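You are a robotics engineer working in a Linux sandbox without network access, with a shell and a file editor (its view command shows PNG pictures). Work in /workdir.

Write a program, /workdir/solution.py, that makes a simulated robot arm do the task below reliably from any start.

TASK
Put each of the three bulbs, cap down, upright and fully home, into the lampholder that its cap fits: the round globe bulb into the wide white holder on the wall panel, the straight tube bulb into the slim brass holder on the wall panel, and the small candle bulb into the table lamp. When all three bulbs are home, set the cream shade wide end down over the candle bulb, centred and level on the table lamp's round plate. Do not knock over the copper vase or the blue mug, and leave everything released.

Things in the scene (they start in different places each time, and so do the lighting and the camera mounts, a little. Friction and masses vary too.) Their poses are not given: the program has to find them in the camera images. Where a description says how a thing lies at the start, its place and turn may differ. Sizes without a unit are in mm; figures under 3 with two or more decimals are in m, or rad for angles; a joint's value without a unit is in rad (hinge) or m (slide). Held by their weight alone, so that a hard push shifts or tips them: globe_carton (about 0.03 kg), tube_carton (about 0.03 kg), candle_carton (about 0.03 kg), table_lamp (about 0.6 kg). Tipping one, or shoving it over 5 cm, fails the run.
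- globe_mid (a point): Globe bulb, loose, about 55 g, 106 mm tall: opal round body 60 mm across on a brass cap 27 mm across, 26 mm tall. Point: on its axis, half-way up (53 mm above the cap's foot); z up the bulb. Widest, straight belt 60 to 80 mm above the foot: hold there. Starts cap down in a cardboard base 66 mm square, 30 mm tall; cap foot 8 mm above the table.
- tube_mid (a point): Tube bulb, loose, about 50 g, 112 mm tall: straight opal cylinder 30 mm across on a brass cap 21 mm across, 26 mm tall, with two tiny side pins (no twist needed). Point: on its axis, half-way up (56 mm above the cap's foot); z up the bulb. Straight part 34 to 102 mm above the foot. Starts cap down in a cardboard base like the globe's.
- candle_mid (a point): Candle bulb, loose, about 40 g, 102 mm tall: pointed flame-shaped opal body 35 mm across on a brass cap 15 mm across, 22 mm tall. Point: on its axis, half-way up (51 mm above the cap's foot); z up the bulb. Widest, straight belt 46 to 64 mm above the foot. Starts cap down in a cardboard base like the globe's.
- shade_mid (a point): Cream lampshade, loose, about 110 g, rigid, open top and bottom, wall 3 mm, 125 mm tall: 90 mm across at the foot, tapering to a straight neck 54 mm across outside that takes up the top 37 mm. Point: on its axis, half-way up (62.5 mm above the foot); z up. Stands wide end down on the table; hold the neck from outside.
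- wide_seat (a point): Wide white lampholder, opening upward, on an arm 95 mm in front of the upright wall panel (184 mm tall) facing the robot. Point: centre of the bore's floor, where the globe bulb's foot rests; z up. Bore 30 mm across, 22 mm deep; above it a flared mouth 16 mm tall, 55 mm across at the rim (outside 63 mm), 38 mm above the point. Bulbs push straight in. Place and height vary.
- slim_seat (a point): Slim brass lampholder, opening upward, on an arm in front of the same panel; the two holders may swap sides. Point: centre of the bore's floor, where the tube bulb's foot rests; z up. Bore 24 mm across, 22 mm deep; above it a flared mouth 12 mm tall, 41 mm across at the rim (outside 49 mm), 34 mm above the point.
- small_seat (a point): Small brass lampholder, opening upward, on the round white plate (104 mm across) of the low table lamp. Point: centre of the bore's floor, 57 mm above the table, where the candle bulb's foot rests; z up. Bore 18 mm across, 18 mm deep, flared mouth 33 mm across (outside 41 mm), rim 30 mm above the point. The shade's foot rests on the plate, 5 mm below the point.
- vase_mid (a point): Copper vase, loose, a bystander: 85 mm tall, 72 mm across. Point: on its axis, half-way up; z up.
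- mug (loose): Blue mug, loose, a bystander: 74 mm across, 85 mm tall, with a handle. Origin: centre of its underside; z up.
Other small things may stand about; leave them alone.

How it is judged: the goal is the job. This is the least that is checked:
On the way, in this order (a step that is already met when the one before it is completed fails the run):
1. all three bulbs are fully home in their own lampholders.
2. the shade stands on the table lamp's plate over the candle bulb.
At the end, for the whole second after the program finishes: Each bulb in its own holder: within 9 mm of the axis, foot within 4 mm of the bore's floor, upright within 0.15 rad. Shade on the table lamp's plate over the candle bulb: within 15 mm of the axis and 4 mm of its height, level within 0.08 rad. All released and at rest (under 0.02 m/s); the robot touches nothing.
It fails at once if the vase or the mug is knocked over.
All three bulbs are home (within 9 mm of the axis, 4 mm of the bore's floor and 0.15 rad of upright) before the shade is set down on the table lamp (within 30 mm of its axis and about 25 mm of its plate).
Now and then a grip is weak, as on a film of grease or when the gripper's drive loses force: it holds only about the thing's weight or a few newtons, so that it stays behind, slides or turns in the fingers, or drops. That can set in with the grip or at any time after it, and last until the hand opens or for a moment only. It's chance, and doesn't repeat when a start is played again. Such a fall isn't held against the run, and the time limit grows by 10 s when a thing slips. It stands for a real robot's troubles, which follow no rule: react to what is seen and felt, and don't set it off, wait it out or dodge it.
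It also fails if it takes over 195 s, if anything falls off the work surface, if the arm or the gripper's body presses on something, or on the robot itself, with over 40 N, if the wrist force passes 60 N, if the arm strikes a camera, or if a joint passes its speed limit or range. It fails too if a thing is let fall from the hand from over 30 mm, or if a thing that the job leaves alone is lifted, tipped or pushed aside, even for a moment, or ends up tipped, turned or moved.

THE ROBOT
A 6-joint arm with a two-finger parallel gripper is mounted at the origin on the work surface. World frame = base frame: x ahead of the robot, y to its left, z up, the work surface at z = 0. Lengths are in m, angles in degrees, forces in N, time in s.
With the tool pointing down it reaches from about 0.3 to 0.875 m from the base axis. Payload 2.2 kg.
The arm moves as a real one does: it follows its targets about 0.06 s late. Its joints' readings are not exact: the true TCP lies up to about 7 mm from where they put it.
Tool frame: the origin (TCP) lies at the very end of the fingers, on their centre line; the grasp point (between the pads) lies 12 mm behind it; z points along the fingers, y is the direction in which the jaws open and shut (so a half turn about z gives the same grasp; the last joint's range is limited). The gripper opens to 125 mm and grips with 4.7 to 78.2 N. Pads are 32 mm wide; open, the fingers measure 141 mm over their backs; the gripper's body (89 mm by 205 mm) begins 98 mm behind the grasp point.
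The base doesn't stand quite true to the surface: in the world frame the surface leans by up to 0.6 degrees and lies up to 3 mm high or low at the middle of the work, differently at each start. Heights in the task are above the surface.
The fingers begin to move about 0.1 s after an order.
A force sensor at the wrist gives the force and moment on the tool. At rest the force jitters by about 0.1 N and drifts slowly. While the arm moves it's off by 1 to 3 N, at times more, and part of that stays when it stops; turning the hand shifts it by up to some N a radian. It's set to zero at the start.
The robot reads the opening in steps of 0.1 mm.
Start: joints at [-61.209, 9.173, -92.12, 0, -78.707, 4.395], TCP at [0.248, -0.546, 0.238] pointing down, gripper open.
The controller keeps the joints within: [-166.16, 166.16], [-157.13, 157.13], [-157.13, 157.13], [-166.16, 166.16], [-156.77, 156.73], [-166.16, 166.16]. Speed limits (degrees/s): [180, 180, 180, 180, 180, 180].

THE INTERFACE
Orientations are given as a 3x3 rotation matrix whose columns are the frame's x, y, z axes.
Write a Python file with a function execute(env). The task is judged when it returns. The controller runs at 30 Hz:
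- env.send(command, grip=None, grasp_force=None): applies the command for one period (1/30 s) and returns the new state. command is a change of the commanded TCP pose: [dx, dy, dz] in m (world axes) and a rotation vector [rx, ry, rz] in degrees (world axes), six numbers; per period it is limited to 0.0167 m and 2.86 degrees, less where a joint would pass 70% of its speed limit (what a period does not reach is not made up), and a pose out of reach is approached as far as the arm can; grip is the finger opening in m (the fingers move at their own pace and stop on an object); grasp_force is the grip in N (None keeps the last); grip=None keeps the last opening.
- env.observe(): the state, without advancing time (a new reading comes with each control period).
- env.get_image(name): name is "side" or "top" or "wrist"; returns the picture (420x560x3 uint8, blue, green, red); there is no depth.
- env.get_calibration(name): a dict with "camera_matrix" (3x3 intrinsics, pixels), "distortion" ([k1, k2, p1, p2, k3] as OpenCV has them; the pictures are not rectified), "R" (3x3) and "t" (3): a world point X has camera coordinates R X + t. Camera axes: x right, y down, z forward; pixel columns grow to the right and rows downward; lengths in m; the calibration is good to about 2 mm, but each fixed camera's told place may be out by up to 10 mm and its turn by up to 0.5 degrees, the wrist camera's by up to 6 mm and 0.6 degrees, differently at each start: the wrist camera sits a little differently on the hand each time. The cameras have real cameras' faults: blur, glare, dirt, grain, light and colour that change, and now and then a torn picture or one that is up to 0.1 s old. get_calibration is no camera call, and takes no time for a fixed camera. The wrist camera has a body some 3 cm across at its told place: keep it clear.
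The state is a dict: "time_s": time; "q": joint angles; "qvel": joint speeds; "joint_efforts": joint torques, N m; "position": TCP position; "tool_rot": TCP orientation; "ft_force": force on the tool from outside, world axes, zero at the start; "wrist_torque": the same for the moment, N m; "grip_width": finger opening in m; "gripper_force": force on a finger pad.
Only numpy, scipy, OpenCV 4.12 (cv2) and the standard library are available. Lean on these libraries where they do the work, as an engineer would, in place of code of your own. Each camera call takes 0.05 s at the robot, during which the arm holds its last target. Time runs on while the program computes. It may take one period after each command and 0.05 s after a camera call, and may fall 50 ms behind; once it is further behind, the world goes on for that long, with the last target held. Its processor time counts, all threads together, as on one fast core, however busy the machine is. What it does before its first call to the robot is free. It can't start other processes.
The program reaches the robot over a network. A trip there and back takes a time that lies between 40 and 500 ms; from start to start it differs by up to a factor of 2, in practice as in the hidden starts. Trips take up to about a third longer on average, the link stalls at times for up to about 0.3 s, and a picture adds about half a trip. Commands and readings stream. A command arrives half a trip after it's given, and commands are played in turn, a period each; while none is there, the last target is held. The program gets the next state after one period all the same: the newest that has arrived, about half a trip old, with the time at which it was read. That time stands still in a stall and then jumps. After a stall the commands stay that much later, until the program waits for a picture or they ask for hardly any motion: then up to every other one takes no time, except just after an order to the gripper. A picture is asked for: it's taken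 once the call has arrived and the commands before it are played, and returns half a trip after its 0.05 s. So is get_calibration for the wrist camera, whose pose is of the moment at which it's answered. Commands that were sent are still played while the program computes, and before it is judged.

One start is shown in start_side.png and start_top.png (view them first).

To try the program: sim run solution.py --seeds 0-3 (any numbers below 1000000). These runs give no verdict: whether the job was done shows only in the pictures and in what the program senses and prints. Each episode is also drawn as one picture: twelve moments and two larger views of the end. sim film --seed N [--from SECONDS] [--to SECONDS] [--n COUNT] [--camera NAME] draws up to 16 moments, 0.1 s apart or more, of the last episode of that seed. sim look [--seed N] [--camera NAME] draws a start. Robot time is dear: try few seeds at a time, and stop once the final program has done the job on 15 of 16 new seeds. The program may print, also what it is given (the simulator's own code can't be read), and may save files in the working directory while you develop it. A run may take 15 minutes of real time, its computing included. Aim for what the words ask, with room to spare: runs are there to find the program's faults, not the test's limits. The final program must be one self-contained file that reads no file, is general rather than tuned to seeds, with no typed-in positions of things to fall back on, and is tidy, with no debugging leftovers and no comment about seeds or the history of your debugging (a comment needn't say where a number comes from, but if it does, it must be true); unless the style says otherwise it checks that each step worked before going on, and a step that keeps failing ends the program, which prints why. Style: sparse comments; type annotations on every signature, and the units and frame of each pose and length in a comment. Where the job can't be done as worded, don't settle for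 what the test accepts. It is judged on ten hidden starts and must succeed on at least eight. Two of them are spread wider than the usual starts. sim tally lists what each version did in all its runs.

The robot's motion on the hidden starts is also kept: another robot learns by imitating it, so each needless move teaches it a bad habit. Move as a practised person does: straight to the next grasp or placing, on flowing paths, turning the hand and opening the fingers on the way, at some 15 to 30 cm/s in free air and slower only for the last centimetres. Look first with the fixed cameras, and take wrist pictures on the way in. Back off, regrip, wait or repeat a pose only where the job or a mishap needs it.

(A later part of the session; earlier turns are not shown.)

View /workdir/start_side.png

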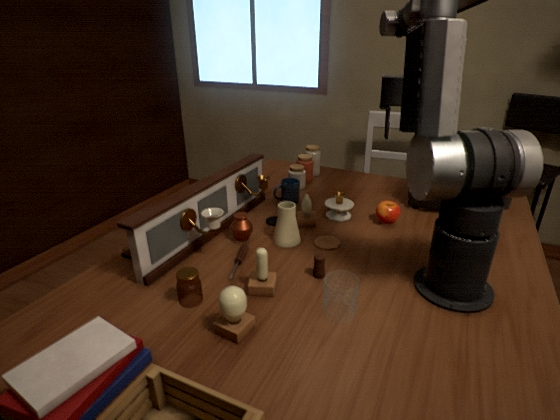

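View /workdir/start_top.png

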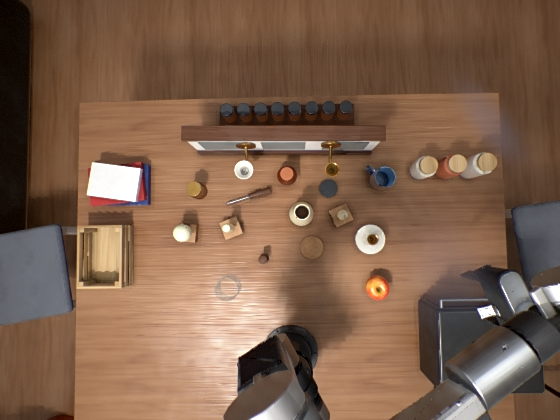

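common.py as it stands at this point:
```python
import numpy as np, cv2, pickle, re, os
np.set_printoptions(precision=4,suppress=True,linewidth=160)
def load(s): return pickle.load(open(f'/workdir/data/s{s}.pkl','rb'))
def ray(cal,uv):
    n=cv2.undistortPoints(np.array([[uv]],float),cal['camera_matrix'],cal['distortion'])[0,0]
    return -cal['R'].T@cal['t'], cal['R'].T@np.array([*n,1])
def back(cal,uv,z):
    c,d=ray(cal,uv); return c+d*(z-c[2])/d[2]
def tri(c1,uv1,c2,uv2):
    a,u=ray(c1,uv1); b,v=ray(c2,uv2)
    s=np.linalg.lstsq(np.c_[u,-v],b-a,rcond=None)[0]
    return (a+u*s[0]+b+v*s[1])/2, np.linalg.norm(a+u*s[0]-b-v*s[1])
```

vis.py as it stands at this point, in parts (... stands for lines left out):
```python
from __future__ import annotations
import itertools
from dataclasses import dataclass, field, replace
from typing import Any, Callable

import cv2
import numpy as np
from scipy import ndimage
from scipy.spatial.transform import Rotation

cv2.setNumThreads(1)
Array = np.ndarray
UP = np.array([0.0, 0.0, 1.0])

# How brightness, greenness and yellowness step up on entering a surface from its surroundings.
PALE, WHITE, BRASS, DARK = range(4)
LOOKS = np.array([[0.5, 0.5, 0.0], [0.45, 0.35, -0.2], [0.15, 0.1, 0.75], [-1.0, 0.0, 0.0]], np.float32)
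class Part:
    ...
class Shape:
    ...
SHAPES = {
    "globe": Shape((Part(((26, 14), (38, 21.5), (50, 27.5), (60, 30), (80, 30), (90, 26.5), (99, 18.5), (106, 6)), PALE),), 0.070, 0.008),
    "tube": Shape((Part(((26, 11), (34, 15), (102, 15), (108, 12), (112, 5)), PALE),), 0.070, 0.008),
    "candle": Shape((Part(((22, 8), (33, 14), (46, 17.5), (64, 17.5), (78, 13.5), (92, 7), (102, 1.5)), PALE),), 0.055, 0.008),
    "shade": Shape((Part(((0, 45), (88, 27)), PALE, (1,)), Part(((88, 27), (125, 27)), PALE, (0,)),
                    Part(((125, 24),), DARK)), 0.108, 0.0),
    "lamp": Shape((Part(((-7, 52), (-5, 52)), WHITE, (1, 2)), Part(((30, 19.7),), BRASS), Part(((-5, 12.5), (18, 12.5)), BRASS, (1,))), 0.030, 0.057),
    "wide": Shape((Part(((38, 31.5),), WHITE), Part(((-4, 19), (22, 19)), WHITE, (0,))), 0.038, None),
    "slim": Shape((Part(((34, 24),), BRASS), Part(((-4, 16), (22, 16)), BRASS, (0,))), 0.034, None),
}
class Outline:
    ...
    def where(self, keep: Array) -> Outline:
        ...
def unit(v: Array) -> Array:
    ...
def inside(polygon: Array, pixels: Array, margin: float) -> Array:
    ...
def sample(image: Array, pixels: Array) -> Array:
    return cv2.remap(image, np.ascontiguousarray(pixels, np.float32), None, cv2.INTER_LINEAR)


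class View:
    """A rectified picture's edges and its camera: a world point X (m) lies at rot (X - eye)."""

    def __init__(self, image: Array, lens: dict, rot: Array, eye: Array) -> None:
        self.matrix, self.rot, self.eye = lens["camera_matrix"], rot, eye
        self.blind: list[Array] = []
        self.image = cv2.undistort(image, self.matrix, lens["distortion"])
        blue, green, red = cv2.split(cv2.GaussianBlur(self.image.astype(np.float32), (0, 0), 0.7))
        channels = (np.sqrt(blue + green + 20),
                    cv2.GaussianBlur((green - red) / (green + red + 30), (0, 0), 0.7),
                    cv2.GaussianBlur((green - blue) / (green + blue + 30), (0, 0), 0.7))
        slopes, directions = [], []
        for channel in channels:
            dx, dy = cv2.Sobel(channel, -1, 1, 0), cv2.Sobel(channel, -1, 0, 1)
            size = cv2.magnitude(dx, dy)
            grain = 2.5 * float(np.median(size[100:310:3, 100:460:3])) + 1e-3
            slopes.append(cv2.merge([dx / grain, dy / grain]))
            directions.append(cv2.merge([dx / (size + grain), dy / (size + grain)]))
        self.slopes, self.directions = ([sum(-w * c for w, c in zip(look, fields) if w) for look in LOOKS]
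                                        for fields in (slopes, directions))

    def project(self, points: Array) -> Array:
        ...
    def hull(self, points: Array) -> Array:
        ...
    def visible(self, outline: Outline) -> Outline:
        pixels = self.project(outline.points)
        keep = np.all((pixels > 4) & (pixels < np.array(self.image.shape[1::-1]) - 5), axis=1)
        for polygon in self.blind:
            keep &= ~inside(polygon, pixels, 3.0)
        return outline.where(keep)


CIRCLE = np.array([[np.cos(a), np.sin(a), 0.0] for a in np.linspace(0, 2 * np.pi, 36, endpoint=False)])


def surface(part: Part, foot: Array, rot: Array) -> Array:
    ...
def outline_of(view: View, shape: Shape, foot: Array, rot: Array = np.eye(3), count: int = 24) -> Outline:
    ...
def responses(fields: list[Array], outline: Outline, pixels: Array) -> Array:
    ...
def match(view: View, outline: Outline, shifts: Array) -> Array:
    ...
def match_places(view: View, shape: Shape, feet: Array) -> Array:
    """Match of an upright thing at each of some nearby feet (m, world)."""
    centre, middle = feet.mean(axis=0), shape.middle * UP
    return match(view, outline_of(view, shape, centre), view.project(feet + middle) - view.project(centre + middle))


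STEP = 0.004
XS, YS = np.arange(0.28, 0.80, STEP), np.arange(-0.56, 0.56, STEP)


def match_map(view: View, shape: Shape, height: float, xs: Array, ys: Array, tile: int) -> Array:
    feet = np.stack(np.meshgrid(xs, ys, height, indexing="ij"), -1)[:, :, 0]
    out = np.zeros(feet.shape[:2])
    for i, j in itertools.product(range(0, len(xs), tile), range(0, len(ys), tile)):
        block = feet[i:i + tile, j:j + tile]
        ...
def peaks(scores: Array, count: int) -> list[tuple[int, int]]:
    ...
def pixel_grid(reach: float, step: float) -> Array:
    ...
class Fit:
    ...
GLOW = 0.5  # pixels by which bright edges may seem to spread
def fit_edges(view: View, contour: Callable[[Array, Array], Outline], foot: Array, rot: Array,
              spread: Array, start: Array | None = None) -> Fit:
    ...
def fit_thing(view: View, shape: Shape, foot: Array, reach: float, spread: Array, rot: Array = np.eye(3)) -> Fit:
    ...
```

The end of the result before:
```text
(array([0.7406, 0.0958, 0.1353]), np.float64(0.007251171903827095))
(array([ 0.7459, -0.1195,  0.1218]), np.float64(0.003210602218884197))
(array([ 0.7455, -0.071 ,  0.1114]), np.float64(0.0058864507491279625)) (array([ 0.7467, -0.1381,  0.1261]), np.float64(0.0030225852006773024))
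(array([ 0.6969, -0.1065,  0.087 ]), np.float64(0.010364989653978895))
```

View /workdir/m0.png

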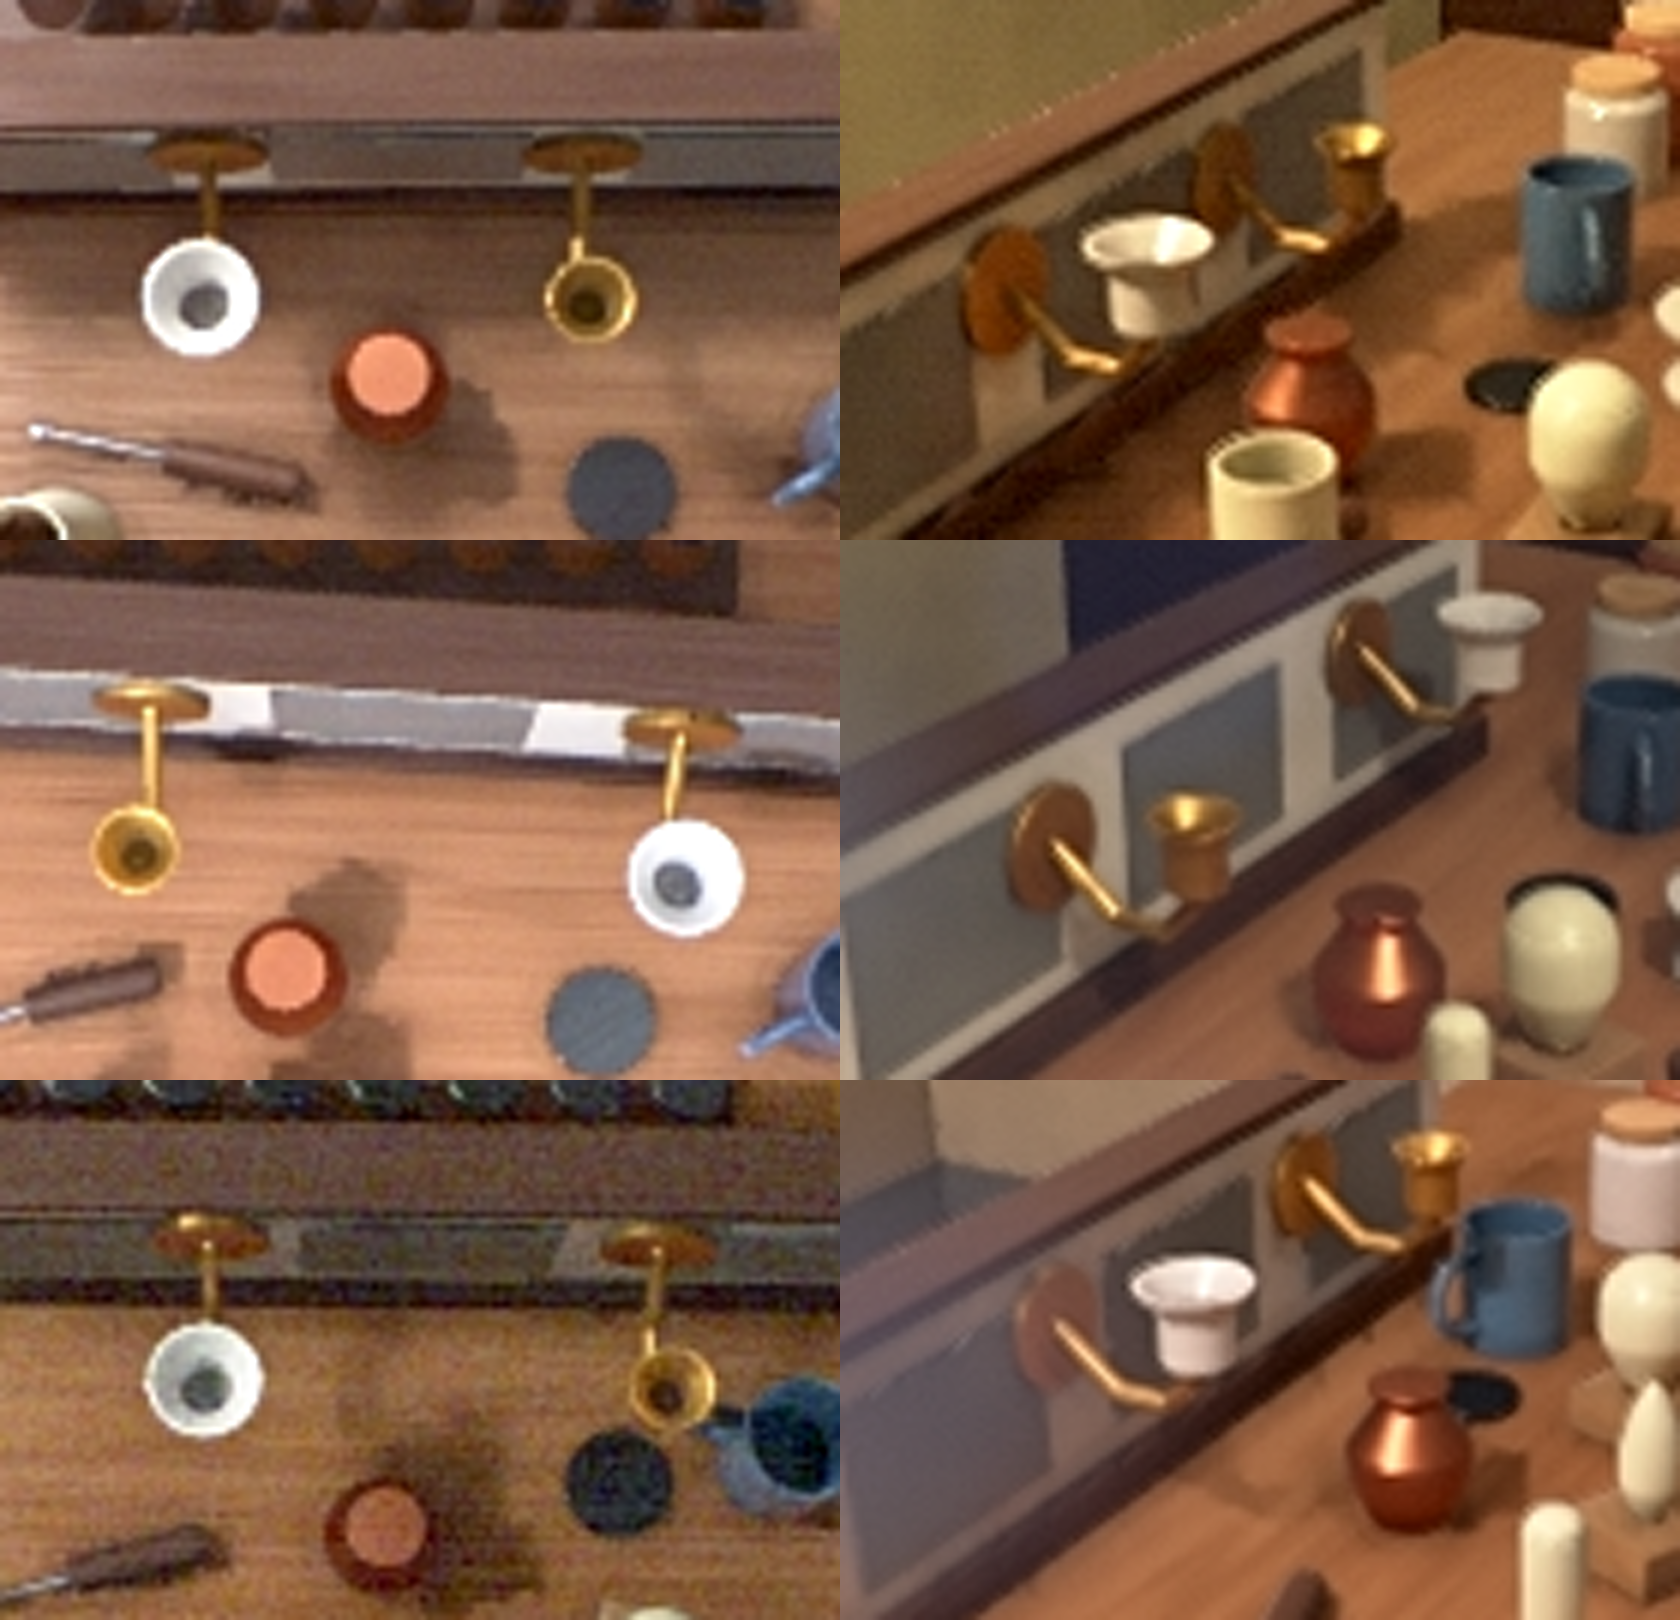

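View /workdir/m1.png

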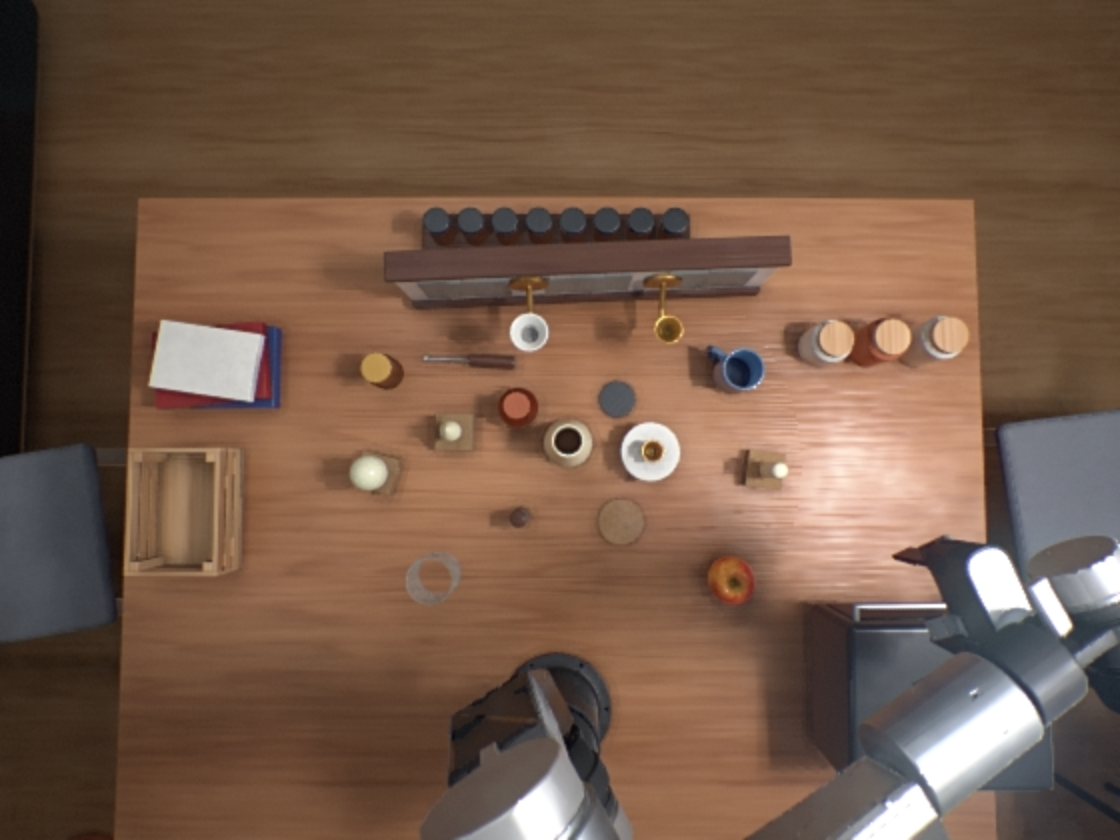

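```bash
cd /workdir; cat > survey.py <<'E'


class Failure(Exception):
    """A step that did not work."""


@dataclass
class Candidate:
    score: float
    foot: Array  # m, world


SLACK = 0.02  # m by which two cameras may disagree
ROSE = Shape((Part(((-3, 33), (3, 33)), BRASS),), 0.0, None)


def evidence(view: View, shape: Shape, foot: Array, slack: float, rot: Array = np.eye(3)) -> tuple[float, float]:
    """Best match within slack (m) of foot (m, world), and how much this picture counts."""
    depth = (foot - view.eye) @ view.rot[2]
    whole = outline_of(view, shape, foot, rot)
    outline = view.visible(whole)
    if len(outline.points) < 0.6 * len(whole.points):
        return 0.0, 0.0
    reach = round(slack * view.matrix[0, 0] / depth)
    return float(match(view, outline, pixel_grid(reach, 1.0)).max()), view.say


def judge(views: list[View], source: View, shape: Shape, foot: Array, rot: Array = np.eye(3)) -> float:
    scores, says = zip(*(evidence(v, shape, foot, 0.005 if v is source else SLACK, rot) for v in views))
    return float(np.dot(scores, says) / max(sum(says), 1.0))


def candidates(views: list[View], shape: Shape, xs: Array, ys: Array, count: int) -> list[Candidate]:
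    """Likely upright places in the grid xs, ys (m, world), best first."""
    found = []
    height = 0.12 if shape.rest is None else shape.rest
    for source in (v for v in views if v.rot[2, 2] < -0.8):
        near = ys[np.abs(ys - source.eye[1]) < 0.65 * source.eye[2]]
        for i, j in peaks(match_map(source, shape, height, xs, near, round(0.085 * source.eye[2] / STEP)), count):
            feet = [np.array([xs[i], near[j], height])]
            if shape.rest is None:
                sight = feet[0] + shape.middle * UP - source.eye
                feet = [feet[0] + sight / sight[2] * rise for rise in np.linspace(-0.04, 0.04, 5)]
            found.append(max((Candidate(judge(views, source, shape, f), f) for f in feet), key=lambda c: c.score))
    best: list[Candidate] = []
    for one in sorted(found, key=lambda c: -c.score):
        if all(np.linalg.norm((one.foot - other.foot)[:2]) > 0.03 for other in best):
            best.append(one)
    return best


def find_holders(views: list[View]) -> dict[str, Candidate]:
    """The pair of wall holders that lies along a panel facing the robot, each with its rose behind it."""
    xs, ys = np.arange(0.50, 0.82, STEP), np.arange(-0.40, 0.40, STEP)
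    pairs = []
    for wide, slim in itertools.product(*(candidates(views, SHAPES[n], xs, ys, 8)[:5] for n in ("wide", "slim"))):
        along = (wide.foot - slim.foot) * [1, 1, 0]
        if abs(along[1]) < 0.1 or abs(along[0]) > 0.35 * abs(along[1]):
            continue
        along = unit(along * np.sign(along[1]))
        back = np.cross(along, UP)
        roses = [judge(views, views[0], ROSE, c.foot + 0.091 * back + 0.008 * UP, np.c_[along, UP, back]) for c in (wide, slim)]
        pairs.append((wide.score + slim.score + sum(roses), {"wide": wide, "slim": slim}))
    if not pairs:
        raise Failure("the wall holders are not to be seen")
    return max(pairs, key=lambda p: p[0])[1]


def find_standing(views: list[View], names: list[str], front: float) -> dict[str, Candidate]:
    """The best joint placing of the named things on the table, short of x = front (m, world)."""
    xs, ys = np.arange(0.28, front, STEP), np.arange(-0.56, 0.56, STEP)
    options = [candidates(views, SHAPES[n], xs, ys, 10)[:5] for n in names]
    total = np.zeros([len(o) for o in options])
    grid = np.indices(total.shape)
    for a, option in enumerate(options):
        total += np.array([c.score for c in option])[grid[a]]
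        for b in range(a):
            gaps = cdist([c.foot[:2] for c in option], [c.foot[:2] for c in options[b]])
            total -= 10 * (gaps < 0.07)[grid[a], grid[b]]
    choice = np.unravel_index(np.argmax(total), total.shape)
    return {n: o[k] for n, o, k in zip(names, options, choice)}


def skew(v: Array) -> Array:
    return np.cross(np.eye(3), v)


class Estimator:
    """Linear least squares over named unknowns: the things' feet, the table and each picture's pose error."""

    def __init__(self) -> None:
        self.slots: dict[Any, Array] = {}
        self.info, self.pull = np.zeros((0, 0)), np.zeros(0)
        self.mean, self.cov = self.pull, self.info
        self.declare("table", np.zeros(3), np.array([0.004, 0.007, 0.007]))

    def declare(self, name: Any, mean: Array, spread: Array) -> None:
        self.slots[name] = len(self.pull) + np.arange(len(mean))
        self.info = block_diag(self.info, np.diag(spread ** -2.0))
        self.pull = np.append(self.pull, mean / spread ** 2)

    def observe(self, terms: dict[Any, Array], values: Array) -> None:
        index, rows = np.concatenate([self.slots[n] for n in terms]), np.hstack(list(terms.values()))
        self.info[np.ix_(index, index)] += rows.T @ rows
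        self.pull[index] += rows.T @ values

    def solve(self) -> None:
        self.cov = np.linalg.inv(self.info)
        self.mean = self.cov @ self.pull

    @staticmethod
    def table_row(place: Array) -> Array:
        return np.array([1.0, place[0] - 0.5, place[1]])

    def table(self, place: Array) -> float:
        """The table's height (m, world) under place."""
        return float(self.table_row(place) @ self.mean[self.slots["table"]])

    def add_thing(self, name: str, foot: Array, rest: float | None) -> None:
        """A thing near foot (m, world), rest (m) above the table if that is known."""
        self.declare(name, foot, np.full(3, 0.03))
        if rest is not None:
            self.observe({name: UP[None] / 0.001, "table": -self.table_row(foot)[None] / 0.001}, np.array([rest / 0.001]))

    def add_view(self, view: View, shift: float, turn: float) -> None:
        """A picture whose camera may be out by shift (m) and turn (rad)."""
        self.declare(view, np.zeros(6), np.repeat([shift, turn], 3))

    def add_fit(self, name: str, view: View, fit: Fit) -> None:
        shift, turn, glow = np.split(fit.rows, [3, 6], axis=1)
        self.declare("glow", np.zeros(1), np.array([GLOW]))
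        self.observe({name: shift, view: np.c_[shift, turn - shift @ skew(fit.foot - view.eye)], "glow": glow},
                     fit.misses + shift @ fit.foot)
        self.solve()

    def foot(self, name: str) -> Array:
        return self.mean[self.slots[name]]

    def seen_from(self, name: str, view: View) -> tuple[Array, Array]:
        """Where a thing's foot lies by this picture's pose, and the deviations of that (m, world)."""
        index = np.append(self.slots[name], self.slots[view])
        rows = np.c_[np.eye(3), np.eye(3), -skew(self.foot(name) - view.eye)]
        return rows @ self.mean[index], np.sqrt(np.diag(rows @ self.cov[np.ix_(index, index)] @ rows.T))

    def measure(self, name: str, view: View, least: float) -> Fit | None:
        """Looks for a thing where it is expected, and takes the fit in if it matches at least that well."""
        foot, spread = self.seen_from(name, view)
        reach = min(0.004 + 3 * spread[:2].max(), 0.035)
        if not view.shows(SHAPES[name], foot):
            return None
        fit = fit_thing(view, SHAPES[name], foot, reach, np.append(spread + 0.002, np.full(3, 1e-4)))
        if fit.score < least:
            return None
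        self.add_fit(name, view, fit)
        return fit
E
python3 - <<'E'
s=open('vis.py').read()
s=s.replace("from scipy.spatial.transform","from scipy.linalg import block_diag\nfrom scipy.spatial.distance import cdist\nfrom scipy.spatial.transform")
s=s.replace("rot: Array, eye: Array) -> None:\n        self.matrix, self.rot, self.eye = lens[\"camera_matrix\"], rot, eye","rot: Array, eye: Array, say: float = 1.0) -> None:\n        self.matrix, self.rot, self.eye, self.say = lens[\"camera_matrix\"], rot, eye, say")
s=s.replace("""        return outline.where(keep)
""","""        return outline.where(keep)

    def shows(self, shape: Shape, foot: Array) -> bool:
        whole = outline_of(self, shape, foot)
        return len(self.visible(whole).points) > 0.6 * len(whole.points)
""")
s=s.replace("XS, YS = np.arange(0.28, 0.80, STEP), np.arange(-0.56, 0.56, STEP)\n","")
open('vis.py','w').write(s)
open('lib.py','w').write(s+open('survey.py').read())
E
cat > t5.py <<'E'
from common import *
from lib import *
import time,sys
tiles=[]
for s in range(32):
    d=load(s); t=time.process_time()
    V=[View(d[c],d[c+'_cal'],d[c+'_cal']['R'],-d[c+'_cal']['R'].T@d[c+'_cal']['t'],w) for c,w in (('top',1),('side',.7))]
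    H=find_holders(V); F=find_standing(V,['lamp','shade','globe','tube','candle'],min(c.foot[0] for c in H.values())-.03); F.update(H)
    t1=time.process_time()-t
    E=Estimator()
    for n,c in F.items(): E.add_thing(n,c.foot,SHAPES[n].rest)
    for v in V: E.add_view(v,.006,.005)
    E.solve(); sc={}
    for v in V:
        for n in F:
            f=E.measure(n,v,.3); sc.setdefault(n,[]).append(f.score if f else 0)
    print(s,'%.2f %.2f'%(t1,time.process_time()-t),' '.join('%s %.2f(%.2f %.2f)'%(n[:2],F[n].score,*sc[n]) for n in F),E.foot('wide'),E.foot('slim'))
    row=[]
    for v,(y,x) in zip(V,((115,150),(150,130))):
        z=cv2.resize(v.image[y:y+190,x:x+280],None,fx=1.5,fy=1.5)
        for n,col in zip(F,[(255,0,0),(0,160,0),(255,0,255),(0,0,255),(255,255,0),(0,0,0),(0,255,0)]):
            for q in v.project(outline_of(v,SHAPES[n],E.seen_from(n,v)[0],count=16).points): cv2.circle(z,tuple(((q-[x,y]+.5)*1.5-.5).round().astype(int)),1,col,-1)
        cv2.putText(z,str(s),(5,15),0,.6,(0,0,0),2); row.append(z)
    tiles.append(np.hstack(row))
for k in range(3):
    T=tiles[k*12:k*12+12]; cv2.imwrite(f'm{k}.png',np.vstack([np.hstack(T[i:i+2]) for i in range(0,len(T),2)]))
E
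OMP_NUM_THREADS=1 OPENBLAS_NUM_THREADS=1 python3 t5.py
```

View /workdir/m0.png

View /workdir/m1.png

```text
0 1.01 1.12 la 0.64(0.65 0.61) sh 0.68(0.63 0.63) gl 0.81(0.75 0.88) tu 0.78(0.74 0.87) ca 0.81(0.80 0.85) wi 0.77(0.83 0.72) sl 0.58(0.70 0.34) [0.6608 0.1291 0.1209] [ 0.6753 -0.1353  0.1119]
1 0.84 0.96 la 0.70(0.71 0.68) sh 0.66(0.64 0.63) gl 0.77(0.85 0.66) tu 0.80(0.80 0.81) ca 0.71(0.63 0.80) wi 0.78(0.88 0.64) sl 0.50(0.56 0.40) [ 0.6685 -0.1457  0.1209] [0.6703 0.0978 0.1259]
2 0.44 0.52 la 0.60(0.60 0.63) sh 0.50(0.46 0.64) gl 0.75(0.76 0.74) tu 0.71(0.63 0.85) ca 0.69(0.62 0.82) wi 0.74(0.77 0.72) sl 0.40(0.38 0.41) [0.6784 0.0655 0.1304] [ 0.6815 -0.1936  0.1248]
3 0.48 0.58 la 0.67(0.73 0.57) sh 0.58(0.61 0.61) gl 0.76(0.83 0.64) tu 0.80(0.81 0.81) ca 0.62(0.59 0.56) wi 0.77(0.84 0.67) sl 0.50(0.57 0.33) [0.6553 0.0908 0.131 ] [ 0.6628 -0.1276  0.1199]
4 0.64 0.75 la 0.64(0.74 0.48) sh 0.51(0.61 0.32) gl 0.67(0.84 0.41) tu 0.69(0.83 0.50) ca 0.65(0.75 0.47) wi 0.68(0.86 0.40) sl 0.47(0.54 0.00) [0.6259 0.1431 0.1253] [ 0.629  -0.1433  0.0851]
5 0.55 0.61 la 0.55(0.64 0.40) sh 0.57(0.62 0.50) gl 0.74(0.70 0.80) tu 0.76(0.79 0.72) ca 0.71(0.77 0.62) wi 0.76(0.84 0.67) sl 0.54(0.68 0.33) [0.6626 0.093  0.1194] [ 0.6548 -0.1961  0.1258]
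6 0.56 0.67 la 0.57(0.58 0.56) sh 0.63(0.72 0.50) gl 0.69(0.70 0.67) tu 0.53(0.65 0.36) ca 0.63(0.60 0.56) wi 0.60(0.73 0.39) sl 0.39(0.37 0.37) [ 0.6773 -0.092   0.1154] [0.6881 0.126  0.1265]
7 0.39 0.45 la 0.69(0.77 0.60) sh 0.63(0.68 0.63) gl 0.77(0.83 0.64) tu 0.72(0.80 0.60) ca 0.69(0.74 0.60) wi 0.81(0.89 0.00) sl 0.53(0.57 0.36) [0.666  0.0973 0.1504] [ 0.6624 -0.1103  0.1219]
8 0.47 0.53 la 0.70(0.74 0.63) sh 0.63(0.79 0.42) gl 0.76(0.84 0.64) tu 0.62(0.74 0.45) ca 0.72(0.81 0.51) wi 0.68(0.76 0.59) sl 0.59(0.61 0.54) [ 0.6121 -0.1264  0.1258] [0.6009 0.1828 0.1187]
9 0.50 0.60 la 0.38(0.00 0.61) sh 0.42(0.35 0.48) gl 0.71(0.67 0.79) tu 0.60(0.49 0.78) ca 0.58(0.41 0.83) wi 0.67(0.66 0.70) sl 0.33(0.00 0.47) [ 0.6562 -0.1809  0.1157] [0.6558 0.0679 0.1181]
10 0.62 0.72 la 0.70(0.74 0.65) sh 0.60(0.63 0.60) gl 0.82(0.84 0.82) tu 0.78(0.72 0.86) ca 0.79(0.80 0.79) wi 0.76(0.84 0.64) sl 0.57(0.53 0.54) [ 0.636  -0.1993  0.1252] [0.6497 0.0999 0.1155]
11 0.64 0.74 la 0.43(0.00 0.66) sh 0.50(0.54 0.47) gl 0.42(0.34 0.50) tu 0.40(0.00 0.54) ca 0.54(0.42 0.68) wi 0.55(0.50 0.60) sl 0.62(0.76 0.00) [0.6364 0.0773 0.1103] [0.608  0.3014 0.1119]
12 0.47 0.53 la 0.68(0.70 0.64) sh 0.48(0.65 0.00) gl 0.53(0.68 0.00) tu 0.70(0.80 0.55) ca 0.60(0.71 0.35) wi 0.77(0.86 0.00) sl 0.48(0.47 0.36) [0.6305 0.0878 0.1465] [ 0.6415 -0.1342  0.1211]
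13 0.44 0.50 la 0.59(0.57 0.60) sh 0.64(0.67 0.60) gl 0.67(0.55 0.84) tu 0.69(0.69 0.65) ca 0.51(0.42 0.57) wi 0.73(0.71 0.77) sl 0.43(0.34 0.52) [ 0.6464 -0.0915  0.1211] [0.6493 0.2096 0.1127]
14 0.39 0.50 la 0.65(0.67 0.63) sh 0.50(0.62 0.35) gl 0.69(0.83 0.42) tu 0.60(0.78 0.00) ca 0.60(0.58 0.40) wi 0.77(0.84 0.69) sl 0.59(0.75 0.00) [0.6487 0.0962 0.1145] [ 0.627  -0.1453  0.2114]
15 0.44 0.51 la 0.70(0.75 0.67) sh 0.53(0.60 0.00) gl 0.60(0.75 0.00) tu 0.59(0.80 0.00) ca 0.58(0.73 0.34) wi 0.52(0.72 0.00) sl 0.57(0.60 0.46) [ 0.616  -0.148   0.1282] [0.6265 0.1348 0.1266]
16 0.50 0.56 la 0.62(0.65 0.60) sh 0.57(0.73 0.36) gl 0.45(0.64 0.00) tu 0.55(0.72 0.00) ca 0.53(0.67 0.00) wi 0.58(0.75 0.00) sl 0.43(0.41 0.39) [ 0.6533 -0.2156  0.1322] [0.6525 0.0524 0.1352]
17 0.39 0.44 la 0.65(0.72 0.54) sh 0.59(0.61 0.48) gl 0.76(0.84 0.64) tu 0.70(0.67 0.76) ca 0.72(0.70 0.75) wi 0.73(0.86 0.00) sl 0.52(0.62 0.00) [0.6199 0.1228 0.161 ] [ 0.6241 -0.1022  0.0983]
18 0.42 0.49 la 0.68(0.72 0.64) sh 0.55(0.56 0.53) gl 0.70(0.69 0.69) tu 0.62(0.53 0.75) ca 0.57(0.43 0.75) wi 0.74(0.78 0.70) sl 0.53(0.56 0.00) [0.6336 0.0861 0.1127] [ 0.6494 -0.1223  0.0645]
19 0.44 0.50 la 0.71(0.76 0.64) sh 0.22(0.00 0.00) gl 0.70(0.84 0.46) tu 0.51(0.51 0.44) ca 0.70(0.80 0.54) wi 0.73(0.88 0.51) sl 0.55(0.62 0.36) [0.6606 0.0514 0.1305] [ 0.6754 -0.1741  0.1095]
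20 0.42 0.50 la 0.67(0.68 0.65) sh 0.65(0.73 0.57) gl 0.73(0.72 0.63) tu 0.70(0.70 0.70) ca 0.63(0.65 0.56) wi 0.72(0.83 0.58) sl 0.45(0.49 0.00) [0.6164 0.1536 0.1211] [ 0.6147 -0.1246  0.0712]
21 0.51 0.59 la 0.61(0.73 0.45) sh 0.54(0.76 0.00) gl 0.65(0.84 0.38) tu 0.59(0.69 0.38) ca 0.65(0.76 0.46) wi 0.72(0.87 0.53) sl 0.43(0.56 0.00) [0.6724 0.0961 0.1036] [ 0.6568 -0.1341  0.1423]
22 0.48 0.56 la 0.64(0.77 0.43) sh 0.54(0.68 0.34) gl 0.82(0.85 0.75) tu 0.60(0.72 0.33) ca 0.60(0.59 0.58) wi 0.81(0.89 0.70) sl 0.60(0.64 0.45) [ 0.6677 -0.1553  0.1198] [0.6754 0.0933 0.1246]
23 0.52 0.61 la 0.69(0.75 0.60) sh 0.62(0.67 0.50) gl 0.72(0.85 0.48) tu 0.65(0.77 0.30) ca 0.60(0.75 0.37) wi 0.77(0.89 0.60) sl 0.53(0.54 0.40) [0.6757 0.1378 0.1207] [ 0.6756 -0.1256  0.1264]
24 0.42 0.48 la 0.73(0.76 0.68) sh 0.56(0.59 0.65) gl 0.74(0.80 0.65) tu 0.75(0.77 0.75) ca 0.80(0.79 0.83) wi 0.82(0.85 0.76) sl 0.49(0.49 0.44) [0.6323 0.1923 0.1137] [ 0.6237 -0.0683  0.1197]
25 0.45 0.51 la 0.62(0.62 0.64) sh 0.48(0.55 0.34) gl 0.65(0.77 0.43) tu 0.54(0.61 0.41) ca 0.51(0.55 0.33) wi 0.61(0.76 0.38) sl 0.54(0.58 0.00) [ 0.6604 -0.1669  0.1198] [0.6559 0.0582 0.1995]
26 0.45 0.52 la 0.68(0.70 0.63) sh 0.65(0.79 0.46) gl 0.79(0.84 0.74) tu 0.77(0.77 0.80) ca 0.76(0.76 0.71) wi 0.81(0.88 0.72) sl 0.54(0.64 0.37) [0.6499 0.1253 0.1064] [ 0.6507 -0.1207  0.1218]
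27 0.45 0.52 la 0.68(0.74 0.60) sh 0.55(0.63 0.44) gl 0.72(0.83 0.51) tu 0.66(0.75 0.47) ca 0.62(0.70 0.46) wi 0.77(0.89 0.62) sl 0.62(0.68 0.50) [ 0.6661 -0.0792  0.1076] [0.66   0.1797 0.1218]
28 0.43 0.50 la 0.62(0.69 0.51) sh 0.50(0.62 0.33) gl 0.61(0.74 0.00) tu 0.58(0.75 0.00) ca 0.48(0.62 0.00) wi 0.66(0.85 0.00) sl 0.57(0.64 0.41) [ 0.6415 -0.1283  0.167 ] [0.6275 0.1251 0.1356]
29 0.44 0.50 la 0.68(0.76 0.58) sh 0.60(0.62 0.62) gl 0.70(0.84 0.49) tu 0.73(0.79 0.67) ca 0.72(0.72 0.72) wi 0.64(0.88 0.32) sl 0.60(0.53 0.62) [ 0.6185 -0.0492  0.1155] [0.6212 0.1497 0.1165]
30 0.42 0.49 la 0.71(0.73 0.68) sh 0.38(0.55 0.00) gl 0.70(0.83 0.48) tu 0.53(0.72 0.41) ca 0.48(0.66 0.30) wi 0.69(0.86 0.45) sl 0.58(0.58 0.00) [ 0.6592 -0.1158  0.1335] [0.6816 0.111  0.0571]
31 0.39 0.45 la 0.61(0.56 0.67) sh 0.62(0.65 0.55) gl 0.73(0.72 0.76) tu 0.67(0.62 0.77) ca 0.68(0.62 0.72) wi 0.59(0.66 0.51) sl 0.43(0.39 0.48) [0.5991 0.194  0.1135] [ 0.6065 -0.1123  0.1328]
```

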